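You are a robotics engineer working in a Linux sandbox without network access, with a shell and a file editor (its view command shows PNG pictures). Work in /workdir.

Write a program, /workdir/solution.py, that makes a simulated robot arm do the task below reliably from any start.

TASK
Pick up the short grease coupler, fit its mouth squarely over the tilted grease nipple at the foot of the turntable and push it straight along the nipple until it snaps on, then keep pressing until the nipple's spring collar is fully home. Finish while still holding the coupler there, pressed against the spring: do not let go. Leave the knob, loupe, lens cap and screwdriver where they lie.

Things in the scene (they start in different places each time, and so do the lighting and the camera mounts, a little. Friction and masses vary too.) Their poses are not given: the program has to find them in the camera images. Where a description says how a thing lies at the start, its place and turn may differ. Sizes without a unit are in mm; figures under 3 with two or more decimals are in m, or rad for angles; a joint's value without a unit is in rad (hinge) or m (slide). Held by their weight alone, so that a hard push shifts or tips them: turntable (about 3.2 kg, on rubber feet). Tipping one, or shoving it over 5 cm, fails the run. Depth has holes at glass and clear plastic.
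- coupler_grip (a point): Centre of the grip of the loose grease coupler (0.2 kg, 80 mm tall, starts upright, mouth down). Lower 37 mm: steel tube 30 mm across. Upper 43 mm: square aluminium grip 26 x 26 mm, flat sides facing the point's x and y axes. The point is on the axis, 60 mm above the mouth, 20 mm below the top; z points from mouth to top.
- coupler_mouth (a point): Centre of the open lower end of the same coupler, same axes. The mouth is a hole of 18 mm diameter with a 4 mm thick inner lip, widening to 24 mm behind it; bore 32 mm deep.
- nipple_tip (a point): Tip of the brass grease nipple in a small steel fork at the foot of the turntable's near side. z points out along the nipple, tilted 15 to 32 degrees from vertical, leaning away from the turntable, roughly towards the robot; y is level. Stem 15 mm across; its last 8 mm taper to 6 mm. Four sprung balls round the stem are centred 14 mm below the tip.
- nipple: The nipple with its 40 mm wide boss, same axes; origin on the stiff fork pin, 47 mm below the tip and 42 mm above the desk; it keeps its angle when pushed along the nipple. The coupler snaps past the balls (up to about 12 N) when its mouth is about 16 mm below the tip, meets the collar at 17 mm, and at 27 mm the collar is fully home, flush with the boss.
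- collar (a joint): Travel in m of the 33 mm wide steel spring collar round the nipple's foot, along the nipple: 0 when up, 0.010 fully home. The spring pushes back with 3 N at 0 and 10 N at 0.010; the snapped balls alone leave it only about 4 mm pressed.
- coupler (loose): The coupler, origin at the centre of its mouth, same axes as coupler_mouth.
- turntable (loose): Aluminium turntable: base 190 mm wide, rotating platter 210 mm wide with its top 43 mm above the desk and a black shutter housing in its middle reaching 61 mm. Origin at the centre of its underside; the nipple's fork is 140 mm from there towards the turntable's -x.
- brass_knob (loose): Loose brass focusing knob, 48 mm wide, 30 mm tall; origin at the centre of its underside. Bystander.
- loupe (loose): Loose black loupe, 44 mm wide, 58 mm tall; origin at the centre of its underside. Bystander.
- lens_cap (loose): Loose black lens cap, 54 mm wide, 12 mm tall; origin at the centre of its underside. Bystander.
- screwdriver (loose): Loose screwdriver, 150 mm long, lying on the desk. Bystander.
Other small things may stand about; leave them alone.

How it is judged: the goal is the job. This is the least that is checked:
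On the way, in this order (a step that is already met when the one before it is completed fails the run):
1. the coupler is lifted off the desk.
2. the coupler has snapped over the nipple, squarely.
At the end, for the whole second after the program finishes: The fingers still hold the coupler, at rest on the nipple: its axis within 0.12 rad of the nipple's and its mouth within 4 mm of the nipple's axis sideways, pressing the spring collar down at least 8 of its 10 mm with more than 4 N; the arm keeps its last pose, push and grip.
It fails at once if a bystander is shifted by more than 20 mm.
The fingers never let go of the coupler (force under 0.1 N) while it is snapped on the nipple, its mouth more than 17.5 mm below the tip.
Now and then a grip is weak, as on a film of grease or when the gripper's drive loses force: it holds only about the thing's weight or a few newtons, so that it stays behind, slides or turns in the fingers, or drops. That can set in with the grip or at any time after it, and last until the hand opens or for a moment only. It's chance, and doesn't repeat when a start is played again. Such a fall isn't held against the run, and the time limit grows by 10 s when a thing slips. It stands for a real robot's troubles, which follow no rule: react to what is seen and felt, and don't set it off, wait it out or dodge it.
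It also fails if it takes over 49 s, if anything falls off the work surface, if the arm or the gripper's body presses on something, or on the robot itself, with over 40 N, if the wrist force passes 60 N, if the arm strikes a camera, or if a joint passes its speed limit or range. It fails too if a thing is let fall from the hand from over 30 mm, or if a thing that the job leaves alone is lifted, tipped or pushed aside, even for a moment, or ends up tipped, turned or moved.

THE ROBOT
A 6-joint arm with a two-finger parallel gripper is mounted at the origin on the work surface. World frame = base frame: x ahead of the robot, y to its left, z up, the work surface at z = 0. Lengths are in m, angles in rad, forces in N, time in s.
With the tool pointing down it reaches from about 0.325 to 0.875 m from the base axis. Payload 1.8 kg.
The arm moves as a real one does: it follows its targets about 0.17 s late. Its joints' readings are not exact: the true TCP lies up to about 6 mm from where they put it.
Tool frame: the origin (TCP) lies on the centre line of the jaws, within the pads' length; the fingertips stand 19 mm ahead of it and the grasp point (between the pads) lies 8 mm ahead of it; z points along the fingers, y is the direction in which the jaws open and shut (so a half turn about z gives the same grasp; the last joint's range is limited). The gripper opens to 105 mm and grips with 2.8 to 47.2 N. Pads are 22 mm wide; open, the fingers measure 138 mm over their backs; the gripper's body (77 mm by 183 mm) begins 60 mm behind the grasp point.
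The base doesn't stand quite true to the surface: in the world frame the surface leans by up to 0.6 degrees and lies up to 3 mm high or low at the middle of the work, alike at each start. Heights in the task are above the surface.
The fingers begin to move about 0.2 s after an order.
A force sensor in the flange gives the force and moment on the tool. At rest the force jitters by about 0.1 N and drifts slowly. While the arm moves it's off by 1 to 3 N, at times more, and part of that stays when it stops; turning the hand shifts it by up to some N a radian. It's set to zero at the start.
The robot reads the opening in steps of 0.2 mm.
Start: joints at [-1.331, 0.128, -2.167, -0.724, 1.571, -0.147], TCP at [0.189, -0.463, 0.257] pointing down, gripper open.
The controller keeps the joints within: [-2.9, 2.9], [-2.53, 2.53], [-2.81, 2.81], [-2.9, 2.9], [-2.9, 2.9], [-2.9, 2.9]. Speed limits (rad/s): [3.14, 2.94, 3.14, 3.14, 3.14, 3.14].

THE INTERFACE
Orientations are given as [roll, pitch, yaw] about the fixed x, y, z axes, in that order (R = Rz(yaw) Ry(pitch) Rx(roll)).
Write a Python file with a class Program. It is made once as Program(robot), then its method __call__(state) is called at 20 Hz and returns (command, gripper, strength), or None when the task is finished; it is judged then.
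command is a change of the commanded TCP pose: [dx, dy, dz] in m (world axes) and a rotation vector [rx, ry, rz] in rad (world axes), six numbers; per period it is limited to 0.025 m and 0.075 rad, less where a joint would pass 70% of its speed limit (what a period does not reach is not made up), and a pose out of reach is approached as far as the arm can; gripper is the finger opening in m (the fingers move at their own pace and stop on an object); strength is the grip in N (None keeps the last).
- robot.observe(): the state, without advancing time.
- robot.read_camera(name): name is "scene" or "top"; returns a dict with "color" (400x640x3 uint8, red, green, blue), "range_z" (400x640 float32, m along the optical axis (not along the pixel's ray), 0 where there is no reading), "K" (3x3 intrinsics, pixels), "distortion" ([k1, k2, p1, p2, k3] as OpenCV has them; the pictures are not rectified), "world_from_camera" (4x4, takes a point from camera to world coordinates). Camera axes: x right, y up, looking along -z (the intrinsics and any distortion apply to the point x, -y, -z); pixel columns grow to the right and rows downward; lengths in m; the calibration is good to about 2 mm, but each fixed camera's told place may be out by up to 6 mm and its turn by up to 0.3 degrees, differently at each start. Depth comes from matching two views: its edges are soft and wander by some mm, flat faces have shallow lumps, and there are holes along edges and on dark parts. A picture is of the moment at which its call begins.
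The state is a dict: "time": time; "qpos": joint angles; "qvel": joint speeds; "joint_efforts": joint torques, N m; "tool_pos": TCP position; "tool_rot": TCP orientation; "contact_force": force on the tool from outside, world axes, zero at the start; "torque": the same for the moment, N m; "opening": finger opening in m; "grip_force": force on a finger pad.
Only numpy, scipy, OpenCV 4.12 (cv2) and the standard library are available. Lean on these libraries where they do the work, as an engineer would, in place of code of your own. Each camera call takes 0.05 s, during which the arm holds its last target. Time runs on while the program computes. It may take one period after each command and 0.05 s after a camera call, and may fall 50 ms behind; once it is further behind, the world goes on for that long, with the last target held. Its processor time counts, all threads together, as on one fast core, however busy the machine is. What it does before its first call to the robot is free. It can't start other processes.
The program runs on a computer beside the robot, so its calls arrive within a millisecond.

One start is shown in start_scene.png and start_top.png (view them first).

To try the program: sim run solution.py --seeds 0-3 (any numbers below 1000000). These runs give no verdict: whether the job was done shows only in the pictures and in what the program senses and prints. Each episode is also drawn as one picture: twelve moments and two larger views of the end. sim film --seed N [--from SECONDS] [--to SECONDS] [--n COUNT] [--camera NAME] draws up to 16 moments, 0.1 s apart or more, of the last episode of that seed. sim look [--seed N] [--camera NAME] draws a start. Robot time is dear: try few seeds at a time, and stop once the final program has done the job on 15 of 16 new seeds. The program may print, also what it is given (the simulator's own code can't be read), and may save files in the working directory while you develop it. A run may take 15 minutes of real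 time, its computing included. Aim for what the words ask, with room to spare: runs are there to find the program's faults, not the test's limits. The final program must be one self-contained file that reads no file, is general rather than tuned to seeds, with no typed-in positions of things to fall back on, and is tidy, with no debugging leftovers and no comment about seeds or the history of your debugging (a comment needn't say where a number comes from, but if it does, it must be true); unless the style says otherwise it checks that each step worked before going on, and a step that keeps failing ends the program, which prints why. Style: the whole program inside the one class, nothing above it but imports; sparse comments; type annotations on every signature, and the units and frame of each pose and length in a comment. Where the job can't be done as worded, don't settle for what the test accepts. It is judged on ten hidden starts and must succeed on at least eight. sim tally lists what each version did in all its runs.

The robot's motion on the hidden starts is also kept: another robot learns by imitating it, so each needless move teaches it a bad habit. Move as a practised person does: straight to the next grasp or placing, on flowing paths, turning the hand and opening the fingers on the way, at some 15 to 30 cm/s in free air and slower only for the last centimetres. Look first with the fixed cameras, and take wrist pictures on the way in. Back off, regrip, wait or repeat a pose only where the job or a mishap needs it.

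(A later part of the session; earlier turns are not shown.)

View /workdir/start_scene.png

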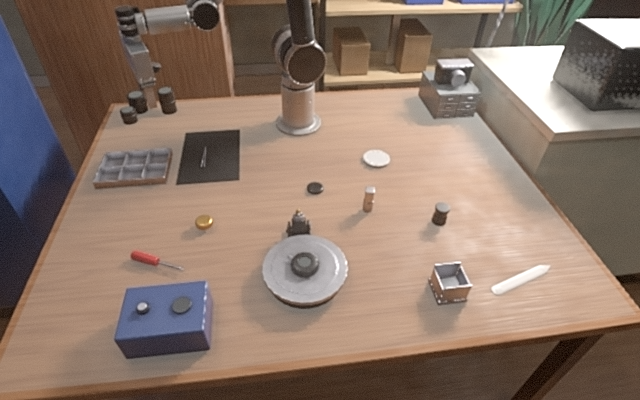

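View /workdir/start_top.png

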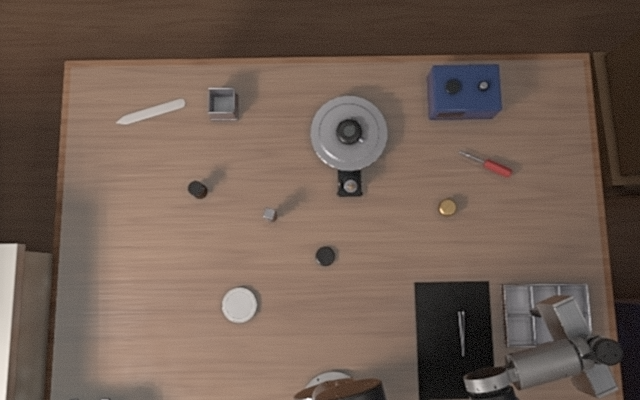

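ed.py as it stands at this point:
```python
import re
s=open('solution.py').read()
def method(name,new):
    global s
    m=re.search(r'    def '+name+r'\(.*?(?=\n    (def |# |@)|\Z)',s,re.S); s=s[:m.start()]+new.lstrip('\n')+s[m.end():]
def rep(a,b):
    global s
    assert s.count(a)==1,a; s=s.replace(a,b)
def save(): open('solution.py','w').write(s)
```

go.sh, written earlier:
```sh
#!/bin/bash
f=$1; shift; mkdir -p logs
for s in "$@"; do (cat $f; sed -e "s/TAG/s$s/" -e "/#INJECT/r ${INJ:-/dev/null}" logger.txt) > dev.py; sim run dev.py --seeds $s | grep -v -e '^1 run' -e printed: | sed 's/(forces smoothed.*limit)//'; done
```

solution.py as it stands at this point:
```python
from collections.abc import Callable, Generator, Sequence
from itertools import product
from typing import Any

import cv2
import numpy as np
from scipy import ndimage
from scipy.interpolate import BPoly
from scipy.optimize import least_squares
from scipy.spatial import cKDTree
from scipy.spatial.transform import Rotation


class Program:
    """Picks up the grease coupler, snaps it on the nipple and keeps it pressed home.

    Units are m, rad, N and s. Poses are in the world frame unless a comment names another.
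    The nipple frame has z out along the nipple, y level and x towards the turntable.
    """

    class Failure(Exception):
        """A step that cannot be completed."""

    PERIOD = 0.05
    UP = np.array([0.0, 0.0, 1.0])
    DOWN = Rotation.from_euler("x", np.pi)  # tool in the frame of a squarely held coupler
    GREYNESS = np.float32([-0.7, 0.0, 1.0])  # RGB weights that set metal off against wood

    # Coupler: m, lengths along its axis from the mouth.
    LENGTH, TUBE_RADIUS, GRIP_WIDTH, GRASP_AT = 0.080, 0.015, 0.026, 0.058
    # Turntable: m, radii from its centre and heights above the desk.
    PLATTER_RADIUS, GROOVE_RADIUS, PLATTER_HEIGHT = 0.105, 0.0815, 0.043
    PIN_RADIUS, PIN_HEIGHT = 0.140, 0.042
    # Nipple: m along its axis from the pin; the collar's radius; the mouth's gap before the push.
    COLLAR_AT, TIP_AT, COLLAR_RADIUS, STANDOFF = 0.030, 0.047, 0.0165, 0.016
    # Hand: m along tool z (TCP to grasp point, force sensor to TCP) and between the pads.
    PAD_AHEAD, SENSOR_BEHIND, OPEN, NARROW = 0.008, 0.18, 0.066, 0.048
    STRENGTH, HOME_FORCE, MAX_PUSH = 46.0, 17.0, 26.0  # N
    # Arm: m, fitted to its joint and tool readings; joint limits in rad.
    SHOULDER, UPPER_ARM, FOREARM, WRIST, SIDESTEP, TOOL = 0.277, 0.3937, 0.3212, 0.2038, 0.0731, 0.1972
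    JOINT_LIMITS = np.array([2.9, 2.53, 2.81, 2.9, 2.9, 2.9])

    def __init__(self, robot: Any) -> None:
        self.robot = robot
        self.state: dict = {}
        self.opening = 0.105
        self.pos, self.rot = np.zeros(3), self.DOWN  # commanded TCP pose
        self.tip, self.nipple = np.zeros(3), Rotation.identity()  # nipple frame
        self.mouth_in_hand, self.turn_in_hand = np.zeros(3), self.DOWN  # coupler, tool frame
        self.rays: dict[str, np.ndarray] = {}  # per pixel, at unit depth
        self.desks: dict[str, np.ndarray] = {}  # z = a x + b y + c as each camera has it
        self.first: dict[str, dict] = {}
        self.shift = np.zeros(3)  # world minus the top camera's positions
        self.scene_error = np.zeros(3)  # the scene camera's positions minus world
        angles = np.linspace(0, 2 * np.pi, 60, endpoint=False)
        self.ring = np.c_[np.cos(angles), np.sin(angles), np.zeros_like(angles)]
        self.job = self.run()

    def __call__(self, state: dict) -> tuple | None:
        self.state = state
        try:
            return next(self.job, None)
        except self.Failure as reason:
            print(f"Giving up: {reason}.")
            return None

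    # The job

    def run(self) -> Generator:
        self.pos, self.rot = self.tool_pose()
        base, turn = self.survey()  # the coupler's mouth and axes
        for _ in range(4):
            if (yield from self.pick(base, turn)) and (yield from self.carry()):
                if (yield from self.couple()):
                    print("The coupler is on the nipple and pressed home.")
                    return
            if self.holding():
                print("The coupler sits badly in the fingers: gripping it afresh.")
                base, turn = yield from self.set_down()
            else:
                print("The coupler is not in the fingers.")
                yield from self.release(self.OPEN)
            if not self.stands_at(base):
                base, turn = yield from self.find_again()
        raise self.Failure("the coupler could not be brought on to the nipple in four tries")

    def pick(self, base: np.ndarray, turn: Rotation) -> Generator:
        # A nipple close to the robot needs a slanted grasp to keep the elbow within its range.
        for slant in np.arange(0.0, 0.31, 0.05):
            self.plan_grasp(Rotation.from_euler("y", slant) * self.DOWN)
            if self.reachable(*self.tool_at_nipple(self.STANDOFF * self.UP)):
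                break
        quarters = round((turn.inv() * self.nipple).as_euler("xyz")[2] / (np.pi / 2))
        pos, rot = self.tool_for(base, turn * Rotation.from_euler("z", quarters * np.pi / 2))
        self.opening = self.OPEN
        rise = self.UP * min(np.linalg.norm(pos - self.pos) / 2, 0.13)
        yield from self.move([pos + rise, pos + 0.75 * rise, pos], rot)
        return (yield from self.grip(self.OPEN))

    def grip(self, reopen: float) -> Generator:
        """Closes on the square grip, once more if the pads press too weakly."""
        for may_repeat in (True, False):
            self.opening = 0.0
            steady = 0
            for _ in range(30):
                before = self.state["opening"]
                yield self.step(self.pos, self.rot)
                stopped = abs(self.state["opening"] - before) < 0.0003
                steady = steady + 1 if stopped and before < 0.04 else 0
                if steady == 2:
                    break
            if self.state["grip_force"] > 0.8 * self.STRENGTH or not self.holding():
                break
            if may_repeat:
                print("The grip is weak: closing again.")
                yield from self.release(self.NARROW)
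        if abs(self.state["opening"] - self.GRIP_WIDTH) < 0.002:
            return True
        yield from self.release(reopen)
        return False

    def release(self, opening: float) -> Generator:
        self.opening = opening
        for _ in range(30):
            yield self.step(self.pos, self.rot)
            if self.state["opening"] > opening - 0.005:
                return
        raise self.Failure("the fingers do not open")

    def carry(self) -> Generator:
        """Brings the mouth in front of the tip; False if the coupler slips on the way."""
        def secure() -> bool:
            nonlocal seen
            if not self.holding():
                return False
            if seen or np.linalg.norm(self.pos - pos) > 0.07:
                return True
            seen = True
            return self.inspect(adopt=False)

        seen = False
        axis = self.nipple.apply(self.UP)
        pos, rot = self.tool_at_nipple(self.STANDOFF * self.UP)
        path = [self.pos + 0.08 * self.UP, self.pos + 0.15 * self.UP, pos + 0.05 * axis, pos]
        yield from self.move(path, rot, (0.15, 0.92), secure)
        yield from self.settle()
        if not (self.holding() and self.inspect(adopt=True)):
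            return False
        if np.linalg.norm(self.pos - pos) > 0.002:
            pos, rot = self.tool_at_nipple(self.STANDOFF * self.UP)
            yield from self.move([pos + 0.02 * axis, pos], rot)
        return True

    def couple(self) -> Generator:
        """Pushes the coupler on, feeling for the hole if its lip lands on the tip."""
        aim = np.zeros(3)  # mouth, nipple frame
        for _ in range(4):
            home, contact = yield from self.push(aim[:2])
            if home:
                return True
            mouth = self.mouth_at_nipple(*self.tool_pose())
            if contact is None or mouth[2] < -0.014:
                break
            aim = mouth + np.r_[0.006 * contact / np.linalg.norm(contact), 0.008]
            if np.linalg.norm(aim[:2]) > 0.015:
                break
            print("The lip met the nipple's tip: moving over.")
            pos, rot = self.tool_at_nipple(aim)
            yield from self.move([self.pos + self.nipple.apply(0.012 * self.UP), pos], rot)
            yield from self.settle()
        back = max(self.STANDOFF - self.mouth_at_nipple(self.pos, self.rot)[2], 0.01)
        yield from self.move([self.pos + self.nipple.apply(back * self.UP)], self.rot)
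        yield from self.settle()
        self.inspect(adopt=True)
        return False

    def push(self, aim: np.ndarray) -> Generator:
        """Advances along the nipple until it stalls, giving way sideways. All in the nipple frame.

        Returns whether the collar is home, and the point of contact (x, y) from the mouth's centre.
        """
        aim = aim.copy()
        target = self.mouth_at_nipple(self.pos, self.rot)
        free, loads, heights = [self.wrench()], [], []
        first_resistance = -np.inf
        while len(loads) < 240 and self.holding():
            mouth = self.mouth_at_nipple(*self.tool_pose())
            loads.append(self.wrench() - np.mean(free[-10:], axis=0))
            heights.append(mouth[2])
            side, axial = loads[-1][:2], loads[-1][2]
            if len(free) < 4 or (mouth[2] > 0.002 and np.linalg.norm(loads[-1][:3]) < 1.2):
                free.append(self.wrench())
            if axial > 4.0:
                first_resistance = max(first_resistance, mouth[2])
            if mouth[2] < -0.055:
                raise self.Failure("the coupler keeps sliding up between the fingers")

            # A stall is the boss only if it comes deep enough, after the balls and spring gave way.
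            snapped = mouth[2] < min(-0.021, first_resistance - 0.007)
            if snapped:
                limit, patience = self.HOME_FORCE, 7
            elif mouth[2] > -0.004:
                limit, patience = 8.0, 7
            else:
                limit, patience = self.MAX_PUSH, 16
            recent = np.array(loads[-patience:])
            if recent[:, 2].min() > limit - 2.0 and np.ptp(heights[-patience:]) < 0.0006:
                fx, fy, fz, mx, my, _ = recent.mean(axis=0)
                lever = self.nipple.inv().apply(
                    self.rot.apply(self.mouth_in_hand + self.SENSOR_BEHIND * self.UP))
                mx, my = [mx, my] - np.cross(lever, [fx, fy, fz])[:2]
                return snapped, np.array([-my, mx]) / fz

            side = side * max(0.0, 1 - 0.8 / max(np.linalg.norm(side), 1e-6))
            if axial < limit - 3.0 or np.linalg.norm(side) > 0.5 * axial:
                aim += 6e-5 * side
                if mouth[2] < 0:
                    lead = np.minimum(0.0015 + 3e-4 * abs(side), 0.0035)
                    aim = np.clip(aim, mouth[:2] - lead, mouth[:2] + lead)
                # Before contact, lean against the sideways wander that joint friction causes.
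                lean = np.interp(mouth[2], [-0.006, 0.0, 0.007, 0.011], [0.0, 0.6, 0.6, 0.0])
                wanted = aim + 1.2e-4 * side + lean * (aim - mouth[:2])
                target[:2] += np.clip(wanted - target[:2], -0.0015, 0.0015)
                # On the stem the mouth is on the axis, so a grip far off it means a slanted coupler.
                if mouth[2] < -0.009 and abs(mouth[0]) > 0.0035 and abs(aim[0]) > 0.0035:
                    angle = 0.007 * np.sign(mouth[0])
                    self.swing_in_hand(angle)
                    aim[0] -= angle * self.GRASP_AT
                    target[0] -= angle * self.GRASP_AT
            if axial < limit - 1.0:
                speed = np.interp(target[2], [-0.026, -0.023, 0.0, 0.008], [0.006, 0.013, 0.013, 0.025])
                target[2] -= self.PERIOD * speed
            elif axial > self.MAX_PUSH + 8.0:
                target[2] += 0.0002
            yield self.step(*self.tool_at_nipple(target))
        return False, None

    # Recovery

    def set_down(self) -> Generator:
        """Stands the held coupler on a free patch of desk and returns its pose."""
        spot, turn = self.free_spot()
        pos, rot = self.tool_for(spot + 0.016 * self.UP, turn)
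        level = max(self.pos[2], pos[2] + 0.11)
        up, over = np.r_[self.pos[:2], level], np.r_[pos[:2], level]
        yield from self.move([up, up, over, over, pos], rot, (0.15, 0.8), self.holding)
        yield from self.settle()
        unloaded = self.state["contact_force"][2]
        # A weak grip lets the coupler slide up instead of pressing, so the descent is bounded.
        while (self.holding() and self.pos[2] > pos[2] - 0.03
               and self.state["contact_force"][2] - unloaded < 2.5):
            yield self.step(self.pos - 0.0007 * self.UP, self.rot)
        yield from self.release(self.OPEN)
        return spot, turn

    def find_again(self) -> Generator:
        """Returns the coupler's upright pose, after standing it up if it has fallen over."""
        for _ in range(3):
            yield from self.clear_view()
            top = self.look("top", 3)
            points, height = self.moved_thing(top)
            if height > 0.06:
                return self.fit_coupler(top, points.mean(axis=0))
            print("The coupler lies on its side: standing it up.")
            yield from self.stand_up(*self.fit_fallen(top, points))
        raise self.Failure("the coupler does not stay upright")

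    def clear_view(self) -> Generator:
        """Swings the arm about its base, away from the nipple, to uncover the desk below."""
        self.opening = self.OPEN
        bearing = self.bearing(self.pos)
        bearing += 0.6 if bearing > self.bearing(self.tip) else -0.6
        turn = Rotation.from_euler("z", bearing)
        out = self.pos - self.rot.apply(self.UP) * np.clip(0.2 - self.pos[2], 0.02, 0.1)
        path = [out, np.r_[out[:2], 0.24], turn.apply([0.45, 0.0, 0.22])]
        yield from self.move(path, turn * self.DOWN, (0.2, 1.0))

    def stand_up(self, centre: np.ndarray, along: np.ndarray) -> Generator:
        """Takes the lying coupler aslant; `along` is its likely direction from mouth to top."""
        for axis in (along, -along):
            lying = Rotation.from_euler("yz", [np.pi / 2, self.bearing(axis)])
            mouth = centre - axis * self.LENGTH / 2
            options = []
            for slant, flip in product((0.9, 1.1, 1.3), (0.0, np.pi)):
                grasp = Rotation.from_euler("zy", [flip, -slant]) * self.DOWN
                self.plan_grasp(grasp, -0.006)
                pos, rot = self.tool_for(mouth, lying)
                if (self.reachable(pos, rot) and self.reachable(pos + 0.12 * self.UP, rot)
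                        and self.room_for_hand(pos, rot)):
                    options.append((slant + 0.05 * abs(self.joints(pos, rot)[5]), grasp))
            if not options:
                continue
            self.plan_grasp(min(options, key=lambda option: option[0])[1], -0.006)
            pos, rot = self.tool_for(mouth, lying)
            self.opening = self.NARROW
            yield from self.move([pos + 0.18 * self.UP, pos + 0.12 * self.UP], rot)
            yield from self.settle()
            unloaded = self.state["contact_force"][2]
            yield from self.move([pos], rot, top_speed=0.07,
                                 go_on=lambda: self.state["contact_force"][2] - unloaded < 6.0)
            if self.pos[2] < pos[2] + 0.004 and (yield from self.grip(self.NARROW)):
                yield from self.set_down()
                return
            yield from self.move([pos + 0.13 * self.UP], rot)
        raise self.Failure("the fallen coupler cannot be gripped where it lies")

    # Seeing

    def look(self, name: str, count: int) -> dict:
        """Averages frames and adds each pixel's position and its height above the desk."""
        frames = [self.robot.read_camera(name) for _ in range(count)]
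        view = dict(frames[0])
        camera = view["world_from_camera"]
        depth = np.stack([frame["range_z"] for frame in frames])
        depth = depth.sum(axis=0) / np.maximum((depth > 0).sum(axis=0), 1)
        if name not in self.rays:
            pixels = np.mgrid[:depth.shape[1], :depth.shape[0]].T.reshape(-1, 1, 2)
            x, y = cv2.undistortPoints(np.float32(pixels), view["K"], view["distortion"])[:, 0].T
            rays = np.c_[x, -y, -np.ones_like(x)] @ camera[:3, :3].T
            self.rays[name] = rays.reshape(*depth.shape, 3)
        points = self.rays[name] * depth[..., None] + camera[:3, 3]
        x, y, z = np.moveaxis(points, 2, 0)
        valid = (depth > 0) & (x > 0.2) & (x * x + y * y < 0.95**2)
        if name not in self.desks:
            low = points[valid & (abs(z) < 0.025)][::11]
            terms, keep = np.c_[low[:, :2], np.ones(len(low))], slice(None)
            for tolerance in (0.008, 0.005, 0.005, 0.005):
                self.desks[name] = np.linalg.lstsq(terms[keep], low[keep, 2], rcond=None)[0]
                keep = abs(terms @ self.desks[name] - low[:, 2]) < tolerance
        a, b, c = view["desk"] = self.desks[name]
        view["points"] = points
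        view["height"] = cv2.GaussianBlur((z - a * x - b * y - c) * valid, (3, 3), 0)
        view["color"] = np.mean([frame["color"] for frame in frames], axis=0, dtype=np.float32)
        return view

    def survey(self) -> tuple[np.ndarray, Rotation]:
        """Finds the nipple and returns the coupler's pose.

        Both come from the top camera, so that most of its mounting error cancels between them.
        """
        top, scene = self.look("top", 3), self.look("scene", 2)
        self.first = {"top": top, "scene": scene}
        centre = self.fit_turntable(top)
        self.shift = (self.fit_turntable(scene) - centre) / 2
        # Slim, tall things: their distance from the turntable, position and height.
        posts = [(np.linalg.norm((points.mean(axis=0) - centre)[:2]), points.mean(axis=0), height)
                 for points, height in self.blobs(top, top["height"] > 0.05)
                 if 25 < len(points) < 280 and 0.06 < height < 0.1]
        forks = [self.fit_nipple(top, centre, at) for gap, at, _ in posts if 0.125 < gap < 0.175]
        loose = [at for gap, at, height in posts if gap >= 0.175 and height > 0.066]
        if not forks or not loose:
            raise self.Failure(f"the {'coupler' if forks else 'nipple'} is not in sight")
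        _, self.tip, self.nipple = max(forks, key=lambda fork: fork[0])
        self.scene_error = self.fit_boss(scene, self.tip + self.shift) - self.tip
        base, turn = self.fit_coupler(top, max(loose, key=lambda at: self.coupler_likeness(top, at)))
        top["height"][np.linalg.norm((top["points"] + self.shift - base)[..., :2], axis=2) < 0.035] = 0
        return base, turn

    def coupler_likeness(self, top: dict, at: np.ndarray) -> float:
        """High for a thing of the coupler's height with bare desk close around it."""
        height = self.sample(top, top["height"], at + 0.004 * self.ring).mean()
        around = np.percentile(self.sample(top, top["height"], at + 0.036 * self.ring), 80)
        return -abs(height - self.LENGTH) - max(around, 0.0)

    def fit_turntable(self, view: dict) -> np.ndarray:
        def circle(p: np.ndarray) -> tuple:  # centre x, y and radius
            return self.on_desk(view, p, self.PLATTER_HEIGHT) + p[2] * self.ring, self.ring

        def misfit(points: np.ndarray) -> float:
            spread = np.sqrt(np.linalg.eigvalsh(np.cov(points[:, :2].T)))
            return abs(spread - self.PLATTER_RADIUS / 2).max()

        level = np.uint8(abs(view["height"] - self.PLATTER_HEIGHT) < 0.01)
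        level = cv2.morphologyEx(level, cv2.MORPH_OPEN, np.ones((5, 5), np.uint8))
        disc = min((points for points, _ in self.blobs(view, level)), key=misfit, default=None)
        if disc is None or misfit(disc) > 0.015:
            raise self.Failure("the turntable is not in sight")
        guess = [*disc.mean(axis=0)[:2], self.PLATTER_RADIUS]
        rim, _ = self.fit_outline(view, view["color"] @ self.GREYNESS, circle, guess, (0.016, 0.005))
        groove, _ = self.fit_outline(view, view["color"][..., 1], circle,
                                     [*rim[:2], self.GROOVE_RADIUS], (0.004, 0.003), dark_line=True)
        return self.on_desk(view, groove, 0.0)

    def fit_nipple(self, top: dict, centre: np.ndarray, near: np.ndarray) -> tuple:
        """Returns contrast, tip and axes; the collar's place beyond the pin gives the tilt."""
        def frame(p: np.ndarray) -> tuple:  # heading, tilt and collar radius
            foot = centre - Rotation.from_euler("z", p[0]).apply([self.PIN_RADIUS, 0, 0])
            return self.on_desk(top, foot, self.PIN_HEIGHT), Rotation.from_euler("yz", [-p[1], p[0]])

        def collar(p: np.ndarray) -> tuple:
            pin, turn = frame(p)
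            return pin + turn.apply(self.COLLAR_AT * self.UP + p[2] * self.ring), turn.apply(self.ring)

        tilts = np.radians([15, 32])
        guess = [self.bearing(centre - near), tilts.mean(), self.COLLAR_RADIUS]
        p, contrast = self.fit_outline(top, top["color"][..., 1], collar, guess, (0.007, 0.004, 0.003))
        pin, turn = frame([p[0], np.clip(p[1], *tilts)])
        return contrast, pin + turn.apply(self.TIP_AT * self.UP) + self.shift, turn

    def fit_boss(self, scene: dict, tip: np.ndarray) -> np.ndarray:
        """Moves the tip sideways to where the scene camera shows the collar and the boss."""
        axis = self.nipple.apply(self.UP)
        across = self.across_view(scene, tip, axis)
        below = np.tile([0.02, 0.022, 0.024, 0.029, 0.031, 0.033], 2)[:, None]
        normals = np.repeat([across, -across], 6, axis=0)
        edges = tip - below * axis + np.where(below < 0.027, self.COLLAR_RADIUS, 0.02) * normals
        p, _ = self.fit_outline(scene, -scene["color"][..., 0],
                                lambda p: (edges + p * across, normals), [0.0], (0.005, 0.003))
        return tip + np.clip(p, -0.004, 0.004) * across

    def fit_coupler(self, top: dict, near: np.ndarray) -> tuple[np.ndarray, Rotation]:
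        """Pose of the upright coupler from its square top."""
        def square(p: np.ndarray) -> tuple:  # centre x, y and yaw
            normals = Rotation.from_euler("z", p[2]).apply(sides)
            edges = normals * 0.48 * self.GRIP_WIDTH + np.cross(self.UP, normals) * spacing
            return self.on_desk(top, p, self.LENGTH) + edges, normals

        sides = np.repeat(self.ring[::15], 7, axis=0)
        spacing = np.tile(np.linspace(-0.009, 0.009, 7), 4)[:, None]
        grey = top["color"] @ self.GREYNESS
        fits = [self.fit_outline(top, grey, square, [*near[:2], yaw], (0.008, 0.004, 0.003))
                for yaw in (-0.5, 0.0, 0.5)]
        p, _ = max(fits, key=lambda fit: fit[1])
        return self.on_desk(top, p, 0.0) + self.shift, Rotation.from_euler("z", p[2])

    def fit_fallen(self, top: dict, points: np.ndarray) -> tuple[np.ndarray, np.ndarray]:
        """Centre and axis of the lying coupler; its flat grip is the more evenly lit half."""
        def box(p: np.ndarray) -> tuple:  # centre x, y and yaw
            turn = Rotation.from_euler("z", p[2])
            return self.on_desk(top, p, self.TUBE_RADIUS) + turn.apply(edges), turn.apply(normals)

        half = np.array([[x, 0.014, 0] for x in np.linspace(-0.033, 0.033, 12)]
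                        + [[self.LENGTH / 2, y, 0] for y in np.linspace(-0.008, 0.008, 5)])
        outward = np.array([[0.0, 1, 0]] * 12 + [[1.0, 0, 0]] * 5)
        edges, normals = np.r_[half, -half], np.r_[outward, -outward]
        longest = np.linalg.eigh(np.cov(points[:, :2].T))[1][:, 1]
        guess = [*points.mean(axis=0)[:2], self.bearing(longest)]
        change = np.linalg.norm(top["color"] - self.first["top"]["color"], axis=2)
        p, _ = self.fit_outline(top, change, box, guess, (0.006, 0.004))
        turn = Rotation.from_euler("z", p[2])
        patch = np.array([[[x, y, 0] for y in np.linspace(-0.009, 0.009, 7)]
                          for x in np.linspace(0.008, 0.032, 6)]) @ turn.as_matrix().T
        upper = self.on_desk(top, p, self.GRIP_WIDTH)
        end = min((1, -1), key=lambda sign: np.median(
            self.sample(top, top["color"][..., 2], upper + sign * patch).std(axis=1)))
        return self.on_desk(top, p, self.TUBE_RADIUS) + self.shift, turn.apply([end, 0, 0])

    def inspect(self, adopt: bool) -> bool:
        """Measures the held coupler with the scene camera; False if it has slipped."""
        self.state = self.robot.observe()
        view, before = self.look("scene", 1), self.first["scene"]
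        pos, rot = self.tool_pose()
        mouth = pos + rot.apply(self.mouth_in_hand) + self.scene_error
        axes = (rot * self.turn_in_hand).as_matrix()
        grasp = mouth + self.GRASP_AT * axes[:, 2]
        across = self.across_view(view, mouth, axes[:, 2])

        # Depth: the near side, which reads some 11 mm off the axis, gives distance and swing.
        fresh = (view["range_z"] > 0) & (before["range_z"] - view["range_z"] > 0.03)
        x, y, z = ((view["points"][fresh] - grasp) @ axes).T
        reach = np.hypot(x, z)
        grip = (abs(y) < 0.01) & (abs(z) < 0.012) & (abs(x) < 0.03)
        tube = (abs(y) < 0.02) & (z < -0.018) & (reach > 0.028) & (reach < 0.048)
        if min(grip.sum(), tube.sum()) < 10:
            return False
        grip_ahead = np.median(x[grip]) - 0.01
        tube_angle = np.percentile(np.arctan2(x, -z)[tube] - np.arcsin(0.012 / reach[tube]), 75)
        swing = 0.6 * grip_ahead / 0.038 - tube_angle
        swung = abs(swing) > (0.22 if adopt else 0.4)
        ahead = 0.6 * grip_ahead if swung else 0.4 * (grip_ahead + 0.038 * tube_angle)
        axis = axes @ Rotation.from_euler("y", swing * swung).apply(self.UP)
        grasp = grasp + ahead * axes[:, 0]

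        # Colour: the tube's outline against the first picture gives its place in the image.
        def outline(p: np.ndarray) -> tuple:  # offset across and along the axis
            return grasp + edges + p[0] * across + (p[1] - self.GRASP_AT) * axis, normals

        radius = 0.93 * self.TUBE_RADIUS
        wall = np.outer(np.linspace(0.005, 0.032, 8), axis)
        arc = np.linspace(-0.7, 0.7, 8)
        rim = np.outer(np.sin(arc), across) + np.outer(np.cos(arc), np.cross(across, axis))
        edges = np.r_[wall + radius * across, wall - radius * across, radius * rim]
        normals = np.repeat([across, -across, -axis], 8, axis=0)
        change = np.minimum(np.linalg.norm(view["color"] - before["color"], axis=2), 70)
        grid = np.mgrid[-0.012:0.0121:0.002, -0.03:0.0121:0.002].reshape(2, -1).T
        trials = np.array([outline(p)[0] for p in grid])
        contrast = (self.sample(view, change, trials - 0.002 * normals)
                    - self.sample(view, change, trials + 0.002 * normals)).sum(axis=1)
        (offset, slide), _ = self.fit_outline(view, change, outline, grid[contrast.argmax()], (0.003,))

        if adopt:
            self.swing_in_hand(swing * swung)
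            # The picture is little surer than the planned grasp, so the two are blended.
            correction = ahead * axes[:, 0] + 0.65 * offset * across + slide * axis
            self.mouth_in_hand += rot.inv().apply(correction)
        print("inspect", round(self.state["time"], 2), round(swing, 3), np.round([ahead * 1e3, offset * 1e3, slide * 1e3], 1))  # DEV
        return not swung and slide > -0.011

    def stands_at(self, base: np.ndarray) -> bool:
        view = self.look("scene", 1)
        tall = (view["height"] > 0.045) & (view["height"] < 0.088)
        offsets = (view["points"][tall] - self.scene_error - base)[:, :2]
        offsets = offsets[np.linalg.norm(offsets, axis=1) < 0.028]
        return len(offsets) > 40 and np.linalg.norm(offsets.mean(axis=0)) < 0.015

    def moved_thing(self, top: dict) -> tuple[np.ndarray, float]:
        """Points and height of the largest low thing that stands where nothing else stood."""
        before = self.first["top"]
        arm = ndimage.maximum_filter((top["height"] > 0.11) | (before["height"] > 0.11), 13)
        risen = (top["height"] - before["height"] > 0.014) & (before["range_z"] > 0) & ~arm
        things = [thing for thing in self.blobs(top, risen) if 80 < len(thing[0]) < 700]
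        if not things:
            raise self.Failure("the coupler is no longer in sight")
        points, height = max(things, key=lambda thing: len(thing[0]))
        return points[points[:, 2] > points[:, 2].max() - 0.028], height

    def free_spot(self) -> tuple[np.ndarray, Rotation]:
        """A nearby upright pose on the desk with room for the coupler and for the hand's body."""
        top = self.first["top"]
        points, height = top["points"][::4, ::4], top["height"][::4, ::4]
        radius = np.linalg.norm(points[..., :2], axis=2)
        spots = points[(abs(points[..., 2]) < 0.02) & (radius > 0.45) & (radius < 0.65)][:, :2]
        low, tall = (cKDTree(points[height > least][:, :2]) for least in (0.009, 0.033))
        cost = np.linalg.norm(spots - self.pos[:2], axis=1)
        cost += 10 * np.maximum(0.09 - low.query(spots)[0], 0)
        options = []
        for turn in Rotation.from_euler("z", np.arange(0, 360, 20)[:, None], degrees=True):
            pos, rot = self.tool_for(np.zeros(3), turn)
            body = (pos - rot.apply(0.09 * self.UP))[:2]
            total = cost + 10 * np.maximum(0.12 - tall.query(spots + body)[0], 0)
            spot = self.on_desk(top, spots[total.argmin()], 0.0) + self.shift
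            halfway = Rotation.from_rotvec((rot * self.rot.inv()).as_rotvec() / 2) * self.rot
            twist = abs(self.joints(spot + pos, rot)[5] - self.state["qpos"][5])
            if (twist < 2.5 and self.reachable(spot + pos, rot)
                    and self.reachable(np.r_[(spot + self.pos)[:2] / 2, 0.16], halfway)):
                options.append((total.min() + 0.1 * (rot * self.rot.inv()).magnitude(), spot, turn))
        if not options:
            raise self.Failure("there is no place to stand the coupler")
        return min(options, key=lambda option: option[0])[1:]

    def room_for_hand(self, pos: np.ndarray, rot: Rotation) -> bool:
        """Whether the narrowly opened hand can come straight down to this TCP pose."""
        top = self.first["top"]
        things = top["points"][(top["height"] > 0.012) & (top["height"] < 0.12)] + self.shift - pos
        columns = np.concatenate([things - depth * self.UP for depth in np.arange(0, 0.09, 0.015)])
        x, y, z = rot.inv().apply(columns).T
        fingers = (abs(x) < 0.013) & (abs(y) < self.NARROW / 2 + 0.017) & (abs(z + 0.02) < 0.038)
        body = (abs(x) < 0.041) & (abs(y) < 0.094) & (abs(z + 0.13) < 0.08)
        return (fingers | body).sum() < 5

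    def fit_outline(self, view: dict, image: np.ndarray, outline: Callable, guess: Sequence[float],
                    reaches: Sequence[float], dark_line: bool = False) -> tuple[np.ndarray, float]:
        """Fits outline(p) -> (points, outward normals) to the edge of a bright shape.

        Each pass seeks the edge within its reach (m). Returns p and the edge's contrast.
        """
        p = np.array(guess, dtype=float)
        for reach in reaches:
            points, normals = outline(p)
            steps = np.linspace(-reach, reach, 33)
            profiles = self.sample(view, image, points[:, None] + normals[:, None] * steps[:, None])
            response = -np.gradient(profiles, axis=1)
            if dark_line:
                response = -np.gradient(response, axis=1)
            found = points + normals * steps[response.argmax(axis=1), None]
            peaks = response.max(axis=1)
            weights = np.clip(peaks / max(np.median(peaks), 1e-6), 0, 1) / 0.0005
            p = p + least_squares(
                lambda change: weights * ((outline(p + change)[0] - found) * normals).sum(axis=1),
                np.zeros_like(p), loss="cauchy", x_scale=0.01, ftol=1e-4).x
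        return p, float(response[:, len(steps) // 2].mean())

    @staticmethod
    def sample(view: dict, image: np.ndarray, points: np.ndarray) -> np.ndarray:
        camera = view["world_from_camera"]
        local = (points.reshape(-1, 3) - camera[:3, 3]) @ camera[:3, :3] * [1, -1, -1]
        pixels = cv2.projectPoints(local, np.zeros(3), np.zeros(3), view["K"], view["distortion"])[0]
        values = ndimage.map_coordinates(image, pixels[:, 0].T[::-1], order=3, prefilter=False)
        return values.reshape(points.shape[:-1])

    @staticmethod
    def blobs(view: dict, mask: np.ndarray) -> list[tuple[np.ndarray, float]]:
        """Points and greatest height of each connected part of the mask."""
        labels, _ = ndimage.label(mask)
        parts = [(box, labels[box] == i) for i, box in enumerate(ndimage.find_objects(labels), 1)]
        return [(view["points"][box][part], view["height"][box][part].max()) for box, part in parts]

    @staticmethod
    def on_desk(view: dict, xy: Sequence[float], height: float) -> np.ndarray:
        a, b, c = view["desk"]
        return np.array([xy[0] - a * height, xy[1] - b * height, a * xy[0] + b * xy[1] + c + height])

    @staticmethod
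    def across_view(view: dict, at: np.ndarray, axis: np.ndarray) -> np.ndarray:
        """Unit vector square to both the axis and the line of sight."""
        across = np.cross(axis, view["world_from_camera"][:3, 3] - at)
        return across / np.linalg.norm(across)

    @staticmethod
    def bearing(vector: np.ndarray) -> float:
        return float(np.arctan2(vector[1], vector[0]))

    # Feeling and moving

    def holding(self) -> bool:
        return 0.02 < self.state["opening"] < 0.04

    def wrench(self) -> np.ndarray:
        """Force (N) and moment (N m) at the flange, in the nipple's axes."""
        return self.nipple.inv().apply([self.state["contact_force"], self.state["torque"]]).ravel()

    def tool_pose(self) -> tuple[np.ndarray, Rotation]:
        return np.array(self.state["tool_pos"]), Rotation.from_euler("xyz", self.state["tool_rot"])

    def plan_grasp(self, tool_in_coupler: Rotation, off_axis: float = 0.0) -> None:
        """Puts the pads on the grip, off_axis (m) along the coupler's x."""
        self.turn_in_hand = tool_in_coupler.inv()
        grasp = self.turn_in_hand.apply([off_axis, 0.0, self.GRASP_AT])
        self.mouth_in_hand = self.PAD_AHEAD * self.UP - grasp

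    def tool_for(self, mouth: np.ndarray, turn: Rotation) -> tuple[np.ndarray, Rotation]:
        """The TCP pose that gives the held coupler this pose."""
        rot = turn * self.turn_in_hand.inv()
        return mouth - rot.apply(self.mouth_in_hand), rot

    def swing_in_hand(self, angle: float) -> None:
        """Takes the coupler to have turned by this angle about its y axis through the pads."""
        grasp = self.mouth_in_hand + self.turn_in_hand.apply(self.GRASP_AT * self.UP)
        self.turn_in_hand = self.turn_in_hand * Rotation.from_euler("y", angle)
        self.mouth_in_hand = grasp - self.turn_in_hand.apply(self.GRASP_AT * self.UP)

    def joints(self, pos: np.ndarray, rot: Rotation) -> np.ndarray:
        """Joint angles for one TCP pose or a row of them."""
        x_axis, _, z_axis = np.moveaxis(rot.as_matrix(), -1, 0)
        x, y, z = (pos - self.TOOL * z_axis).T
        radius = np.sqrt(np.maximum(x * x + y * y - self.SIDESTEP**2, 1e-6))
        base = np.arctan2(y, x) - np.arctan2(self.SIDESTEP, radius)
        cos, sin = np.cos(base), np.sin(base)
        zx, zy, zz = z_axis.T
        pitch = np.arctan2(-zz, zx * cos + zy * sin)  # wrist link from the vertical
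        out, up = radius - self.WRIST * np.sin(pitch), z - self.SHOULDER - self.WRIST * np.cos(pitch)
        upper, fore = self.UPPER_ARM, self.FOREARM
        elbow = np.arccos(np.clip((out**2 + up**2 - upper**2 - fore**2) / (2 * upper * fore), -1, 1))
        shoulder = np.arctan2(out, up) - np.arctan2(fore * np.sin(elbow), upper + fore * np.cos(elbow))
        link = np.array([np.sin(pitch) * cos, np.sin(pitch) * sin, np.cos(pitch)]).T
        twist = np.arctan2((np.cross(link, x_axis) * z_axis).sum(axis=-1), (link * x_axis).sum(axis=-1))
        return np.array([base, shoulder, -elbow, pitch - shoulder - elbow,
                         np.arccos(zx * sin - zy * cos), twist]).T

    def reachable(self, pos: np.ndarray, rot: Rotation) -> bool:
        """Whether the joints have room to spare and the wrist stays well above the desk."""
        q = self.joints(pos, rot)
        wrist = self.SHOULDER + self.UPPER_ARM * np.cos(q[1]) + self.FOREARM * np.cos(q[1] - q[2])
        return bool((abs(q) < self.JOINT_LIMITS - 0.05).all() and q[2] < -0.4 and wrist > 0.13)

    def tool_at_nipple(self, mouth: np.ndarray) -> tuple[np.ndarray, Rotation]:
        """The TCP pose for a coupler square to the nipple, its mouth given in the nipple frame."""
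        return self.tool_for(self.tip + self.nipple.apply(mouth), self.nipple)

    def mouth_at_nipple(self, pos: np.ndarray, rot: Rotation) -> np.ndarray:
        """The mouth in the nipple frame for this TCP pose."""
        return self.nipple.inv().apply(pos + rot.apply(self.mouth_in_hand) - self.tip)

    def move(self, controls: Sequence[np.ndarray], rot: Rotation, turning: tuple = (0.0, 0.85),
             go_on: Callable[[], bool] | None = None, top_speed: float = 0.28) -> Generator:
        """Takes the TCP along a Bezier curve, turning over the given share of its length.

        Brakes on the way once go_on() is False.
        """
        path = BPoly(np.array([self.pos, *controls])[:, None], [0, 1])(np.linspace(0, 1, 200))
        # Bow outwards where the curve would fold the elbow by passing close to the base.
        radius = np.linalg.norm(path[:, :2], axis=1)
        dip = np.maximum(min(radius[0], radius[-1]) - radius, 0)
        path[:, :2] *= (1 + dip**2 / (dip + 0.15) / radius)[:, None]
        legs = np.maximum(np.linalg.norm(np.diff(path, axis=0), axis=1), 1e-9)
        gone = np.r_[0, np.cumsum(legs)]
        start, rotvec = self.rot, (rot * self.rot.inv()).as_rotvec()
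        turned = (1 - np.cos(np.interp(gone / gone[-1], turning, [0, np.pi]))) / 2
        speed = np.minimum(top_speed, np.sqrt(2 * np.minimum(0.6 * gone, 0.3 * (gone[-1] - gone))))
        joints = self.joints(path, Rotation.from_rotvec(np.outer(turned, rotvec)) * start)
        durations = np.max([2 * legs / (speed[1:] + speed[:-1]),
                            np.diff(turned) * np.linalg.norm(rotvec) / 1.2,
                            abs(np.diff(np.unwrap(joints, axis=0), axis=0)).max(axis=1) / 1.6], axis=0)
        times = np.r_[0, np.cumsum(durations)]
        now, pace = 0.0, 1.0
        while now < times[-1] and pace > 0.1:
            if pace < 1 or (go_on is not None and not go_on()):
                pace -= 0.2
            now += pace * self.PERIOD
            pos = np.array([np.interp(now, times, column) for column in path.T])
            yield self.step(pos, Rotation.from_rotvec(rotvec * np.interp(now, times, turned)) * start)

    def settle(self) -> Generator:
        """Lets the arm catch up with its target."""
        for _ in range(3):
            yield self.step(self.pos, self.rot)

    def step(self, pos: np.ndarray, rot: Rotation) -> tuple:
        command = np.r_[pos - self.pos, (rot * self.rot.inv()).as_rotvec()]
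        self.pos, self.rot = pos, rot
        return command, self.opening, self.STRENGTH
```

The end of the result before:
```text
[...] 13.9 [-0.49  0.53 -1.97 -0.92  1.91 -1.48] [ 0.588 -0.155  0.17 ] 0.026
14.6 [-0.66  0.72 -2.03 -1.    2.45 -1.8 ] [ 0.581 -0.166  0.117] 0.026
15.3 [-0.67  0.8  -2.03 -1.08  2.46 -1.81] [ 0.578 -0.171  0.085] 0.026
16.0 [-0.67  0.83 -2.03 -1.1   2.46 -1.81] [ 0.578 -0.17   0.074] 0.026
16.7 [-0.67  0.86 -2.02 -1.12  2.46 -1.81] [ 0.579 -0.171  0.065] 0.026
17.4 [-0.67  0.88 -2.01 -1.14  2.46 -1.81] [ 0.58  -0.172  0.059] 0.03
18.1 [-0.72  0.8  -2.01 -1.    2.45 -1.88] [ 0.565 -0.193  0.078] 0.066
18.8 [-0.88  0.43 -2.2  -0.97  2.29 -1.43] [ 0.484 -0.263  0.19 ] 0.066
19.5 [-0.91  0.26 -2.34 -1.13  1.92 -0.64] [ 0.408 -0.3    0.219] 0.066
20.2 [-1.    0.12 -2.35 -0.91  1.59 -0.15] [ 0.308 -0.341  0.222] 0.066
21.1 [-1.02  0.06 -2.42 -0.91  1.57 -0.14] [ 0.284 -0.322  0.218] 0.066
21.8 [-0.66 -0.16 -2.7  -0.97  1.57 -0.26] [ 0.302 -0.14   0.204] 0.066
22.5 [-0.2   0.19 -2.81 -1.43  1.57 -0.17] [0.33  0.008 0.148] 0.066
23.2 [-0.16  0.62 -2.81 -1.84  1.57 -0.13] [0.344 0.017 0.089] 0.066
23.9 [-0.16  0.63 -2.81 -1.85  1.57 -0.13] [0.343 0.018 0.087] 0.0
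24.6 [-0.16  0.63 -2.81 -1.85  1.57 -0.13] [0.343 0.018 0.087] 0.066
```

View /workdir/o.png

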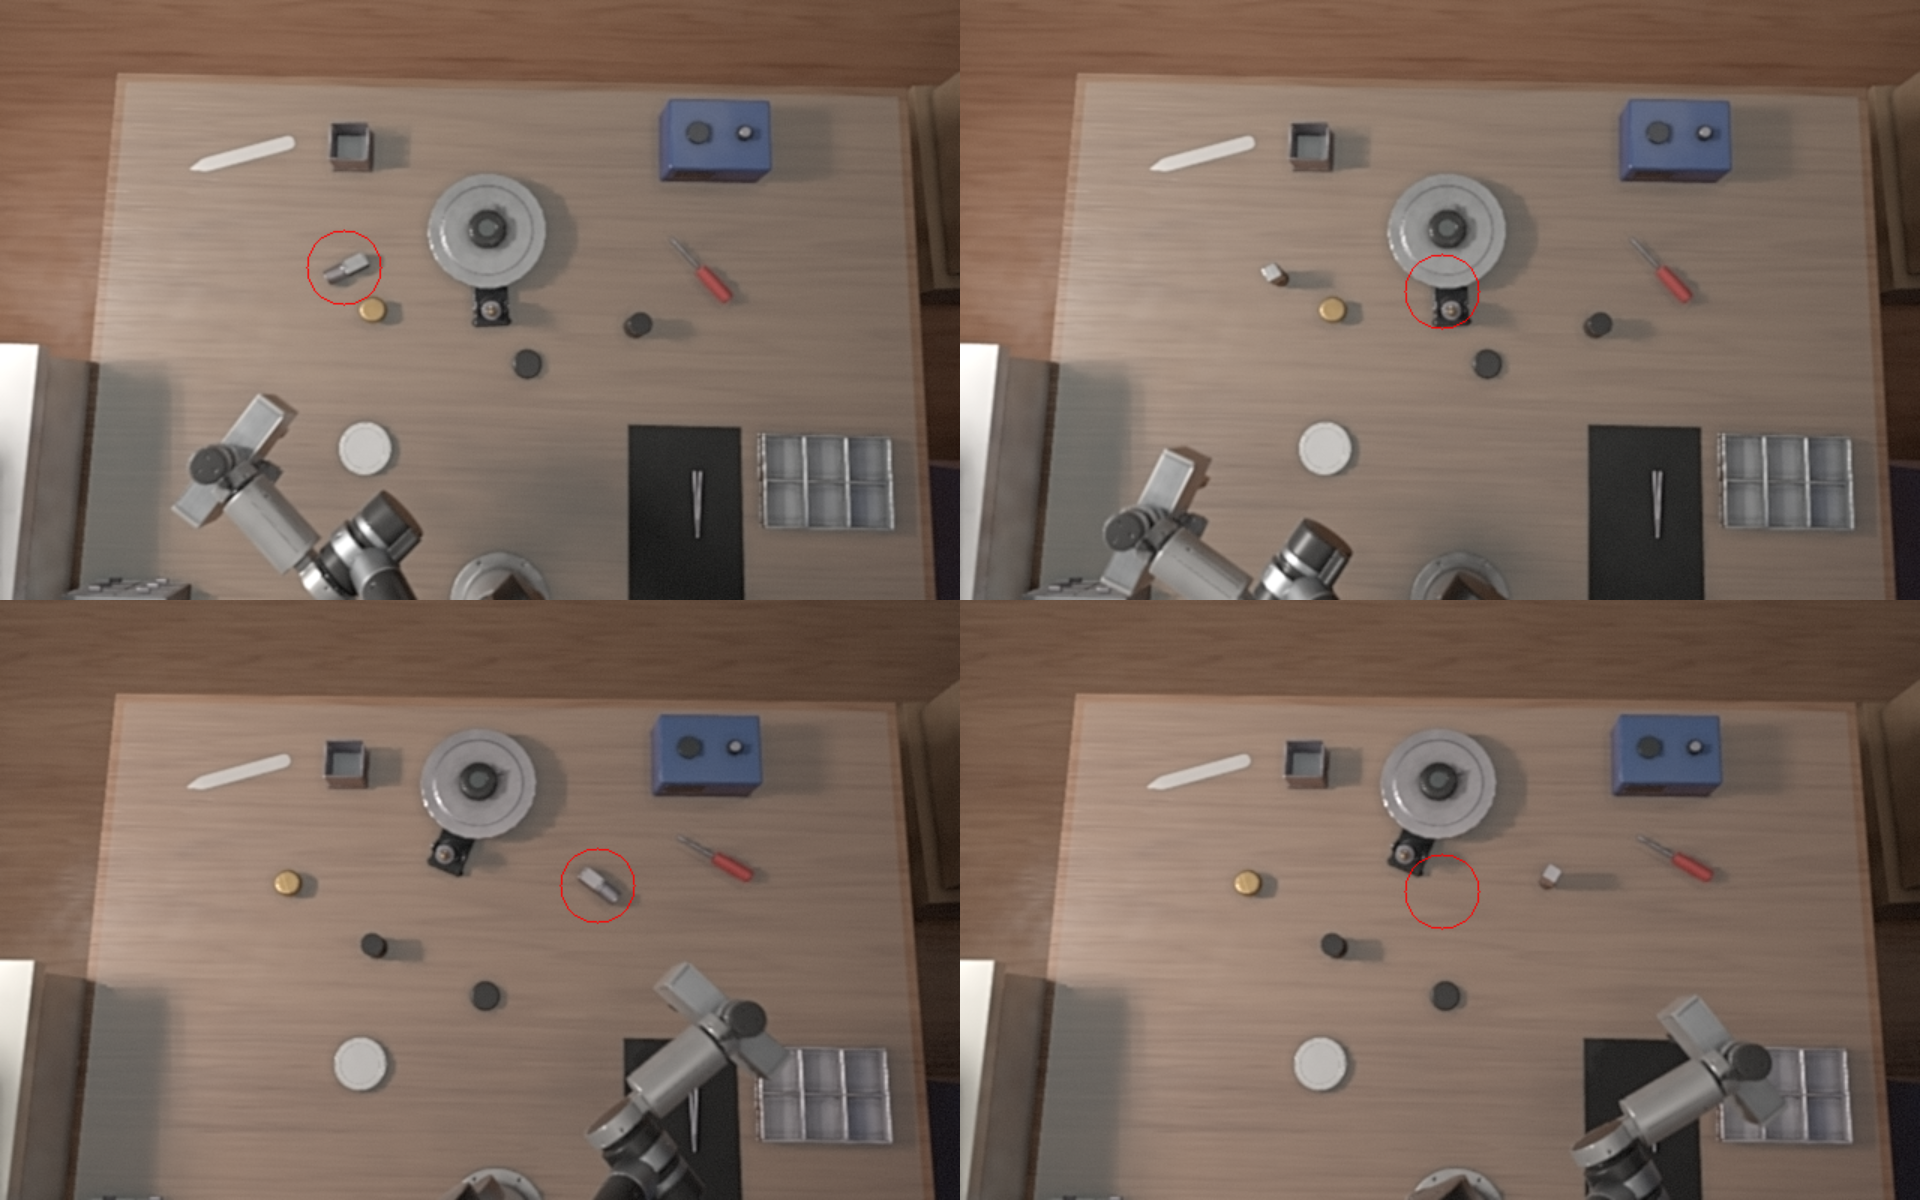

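```bash
cd /workdir; cat > e4.py <<'E'
from ed import *
rep('''        view["points"] = points
''','''        view["points"], view["range_z"] = points, depth
''')
rep("* valid, (3, 3), 0)","* valid, (3, 3), 0) * valid")
rep("first_resistance = -np.inf","first_resistance, slanted = -np.inf, False")
rep('''                if mouth[2] < -0.009 and abs(mouth[0]) > 0.0035 and abs(aim[0]) > 0.0035:
''','''                slanted = mouth[2] < -0.008 and abs(mouth[0]) > (0.0012 if slanted else 0.0035)
                if slanted:
''')
rep("np.clip(p[1], *tilts)])","np.clip(p[1] + 0.015, *tilts)])  # the fit reads a little low")
rep('''            nonlocal seen
            if not self.holding():
''','''            nonlocal seen, weak_for
            weak_for = weak_for + self.PERIOD if self.grip_is_weak() else 0.0
            if not self.holding() or weak_for > 0.38:
''')
rep("        seen = False\n","        seen, weak_for = False, 0.0\n")
rep("if not (self.holding() and self.inspect(adopt=True)):","if not (self.holding() and self.inspect(adopt=True)) or weak_for > 0.38:")
import ed; ed.s=ed.s.replace("weak_for > 0.38","weak_for > self.WEAK_TIME")
rep("26.0  # N\n","26.0  # N\n    WEAK_TIME = 0.38  # s of low pad force after which the coupler is put down\n")
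rep('''self.state["grip_force"] > 0.8 * self.STRENGTH or not self.holding()''','''not (self.holding() and self.grip_is_weak())''')
rep('''    def wrench(''','''    def grip_is_weak(self) -> bool:
        return self.state["grip_force"] < 0.75 * self.STRENGTH

    def wrench(''')
rep('''        level = max(self.pos[2], pos[2] + 0.11)
''','''        sweep = np.linalg.norm((pos - self.pos)[:2]) + 0.1 * (rot * self.rot.inv()).magnitude()
        level = max(self.pos[2], pos[2] + min(0.11, 2 * sweep))
''')
rep('''        # A weak grip lets the coupler slide up instead of pressing, so the descent is bounded.
        while (self.holding() and self.pos[2] > pos[2] - 0.03
               and self.state["contact_force"][2] - unloaded < 2.5):
''','''        while self.holding() and self.state["contact_force"][2] - unloaded < 2.5:
            if self.pos[2] < pos[2] - 0.05:
                raise self.Failure("the desk was not felt under the coupler")
''')
rep('''        yield from self.move([up, up, over, over, pos], rot, (0.15, 0.8), self.holding)''','''        yield from self.move([up, up, over, over, pos], rot, (0.15, 0.8), self.holding)''')
rep('''                    print("The coupler is on the nipple and pressed home.")
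''','')
rep('''                return snapped, np.array''','''                if snapped:
                    print(f"Pressed home with {fz:.0f} N; the hand went {-1000 * mouth[2]:.0f} mm in.")
                return snapped, np.array''')
save()
E
python3 e4.py
cat > miss.txt <<'E'
    def couple(s):
        s.mouth_in_hand=s.mouth_in_hand+[0.003,0.009,0]
        return (yield from super().couple())
E
INJ=drop2.txt ./go.sh solution.py 3 21; INJ=swing0.13.txt ./go.sh solution.py 19; INJ=weak.txt ./go.sh solution.py 22;  INJ=miss.txt ./go.sh solution.py 11
```

```text
seed 3: ran (18.38 s, 0.08 s of it while the program computed)
  peaks : {'wrist_N': 3.85, 'joint_speed': 0.36}
    The coupler is not in the fingers.
    The coupler lies on its side: standing it up.
    Giving up: the fallen coupler cannot be gripped where it lies.
    nip [0.494 0.025 0.091] [-16.8   4.1] endF [-2.8 -2.4  0.4] [-2.4 -2.   0.5] min -0.1 weak [(6.33, 0)] [(7.48, 0)] roterr [-74.5  66.2 100.6] qmax [1.33 0.95 2.42 1.29 1.57 1.45]
seed 3 drawn, picture: /workdir/pics/film_33_3.png
seed 21: ran (29.77 s, 0.07 s of it while the program computed)
  peaks : {'wrist_N': 20.32, 'joint_speed': 0.46}
    The coupler is not in the fingers.
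    The coupler lies on its side: standing it up.
    inspect 23.02 -0.001 [-0.3  2.7 -3.1]
    inspect 23.98 -0.051 [ 2.9  4.  -1.5]
    Pressed home with 20 N; the hand went 26 mm in.
    push 27.43 True [-4.2  3.4] mouth [  1.4  -0.9 -25.6]
    nip [0.531 0.114 0.088] [-25.5 -21.4] endF [-3.1 -2.4 21.6] [-3.5 -2.2 21.4] min 21.0 weak [(3.27, 26)] [(16.02, 0)] roterr [ 0.2 -0.4 -0. ] qmax [1.33 1.11 2.56 2.05 2.46 1.38]
seed 21 drawn, picture: /workdir/pics/film_34_21.png
seed 19: ran (13.72 s, 0.07 s of it while the program computed)
  peaks : {'wrist_N': 23.68, 'joint_speed': 0.31}
    inspect 7.27 0.128 [-2.5  4.9 -0.4]
    inspect 8.17 0.088 [-1.9  3.3 -0.9]
    Pressed home with 22 N; the hand went 25 mm in.
    push 11.37 True [6.6 1.2] mouth [ -0.   -1.5 -24.8]
    nip [0.493 0.028 0.086] [-21.3 -22.4] endF [-6.8 -0.1 24.8] [-7.  -0.2 25. ] min 24.6 weak [] [] roterr [ 0.2 -0.2 -0.3] qmax [1.33 0.93 2.59 2.37 1.57 1.26]
seed 19 drawn, picture: /workdir/pics/film_35_19.png
seed 22: ran (16.71 s, 0.11 s of it while the program computed)
  peaks : {'wrist_N': 22.53, 'joint_speed': 0.46}
    inspect 5.11 -0.099 [ 1.5 -0.8  1.5]
    The coupler sits badly in the fingers: gripping it afresh.
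    inspect 9.86 -0.026 [-2.1 -1.1  0.4]
    inspect 10.76 0.031 [ 1.6 -0.6  2.4]
    Pressed home with 21 N; the hand went 26 mm in.
    push 14.36 True [20.1  3. ] mouth [  0.6  -1.3 -25.7]
    nip [ 0.495 -0.055  0.09 ] [-21.    7.5] endF [-5.4  1.4 23.7] [-5.2  1.3 23.9] min 23.3 weak [(4.36, 3)] [(8.01, 0)] roterr [-0.2 -0.5  0.1] qmax [1.33 0.78 2.64 2.11 1.78 1.42]
seed 22 drawn, picture: /workdir/pics/film_36_22.png
seed 11: ran (19.25 s, 0.05 s of it while the program computed)
  peaks : {'wrist_N': 17.78, 'joint_speed': 0.28}
    inspect 6.2 0.111 [-2.6 -1.   0.2]
    inspect 7.1 0.015 [-0.8 -3.7 -0.2]
    push 8.45 False [0.9 3.6] mouth [1.6 2.4 0.2]
    The lip met the nipple's tip: moving over.
    Giving up: the coupler keeps sliding up between the fingers.
    nip [0.487 0.105 0.087] [-17.6 -24.7] endF [0.3 2.6 2.4] [1.7 4.  3.1] min 2.0 weak [] [] roterr [ 0.  -0.2 -0. ] qmax [1.33 1.2  2.52 2.55 1.57 0.67]
seed 11 drawn, picture: /workdir/pics/film_37_11.png
```

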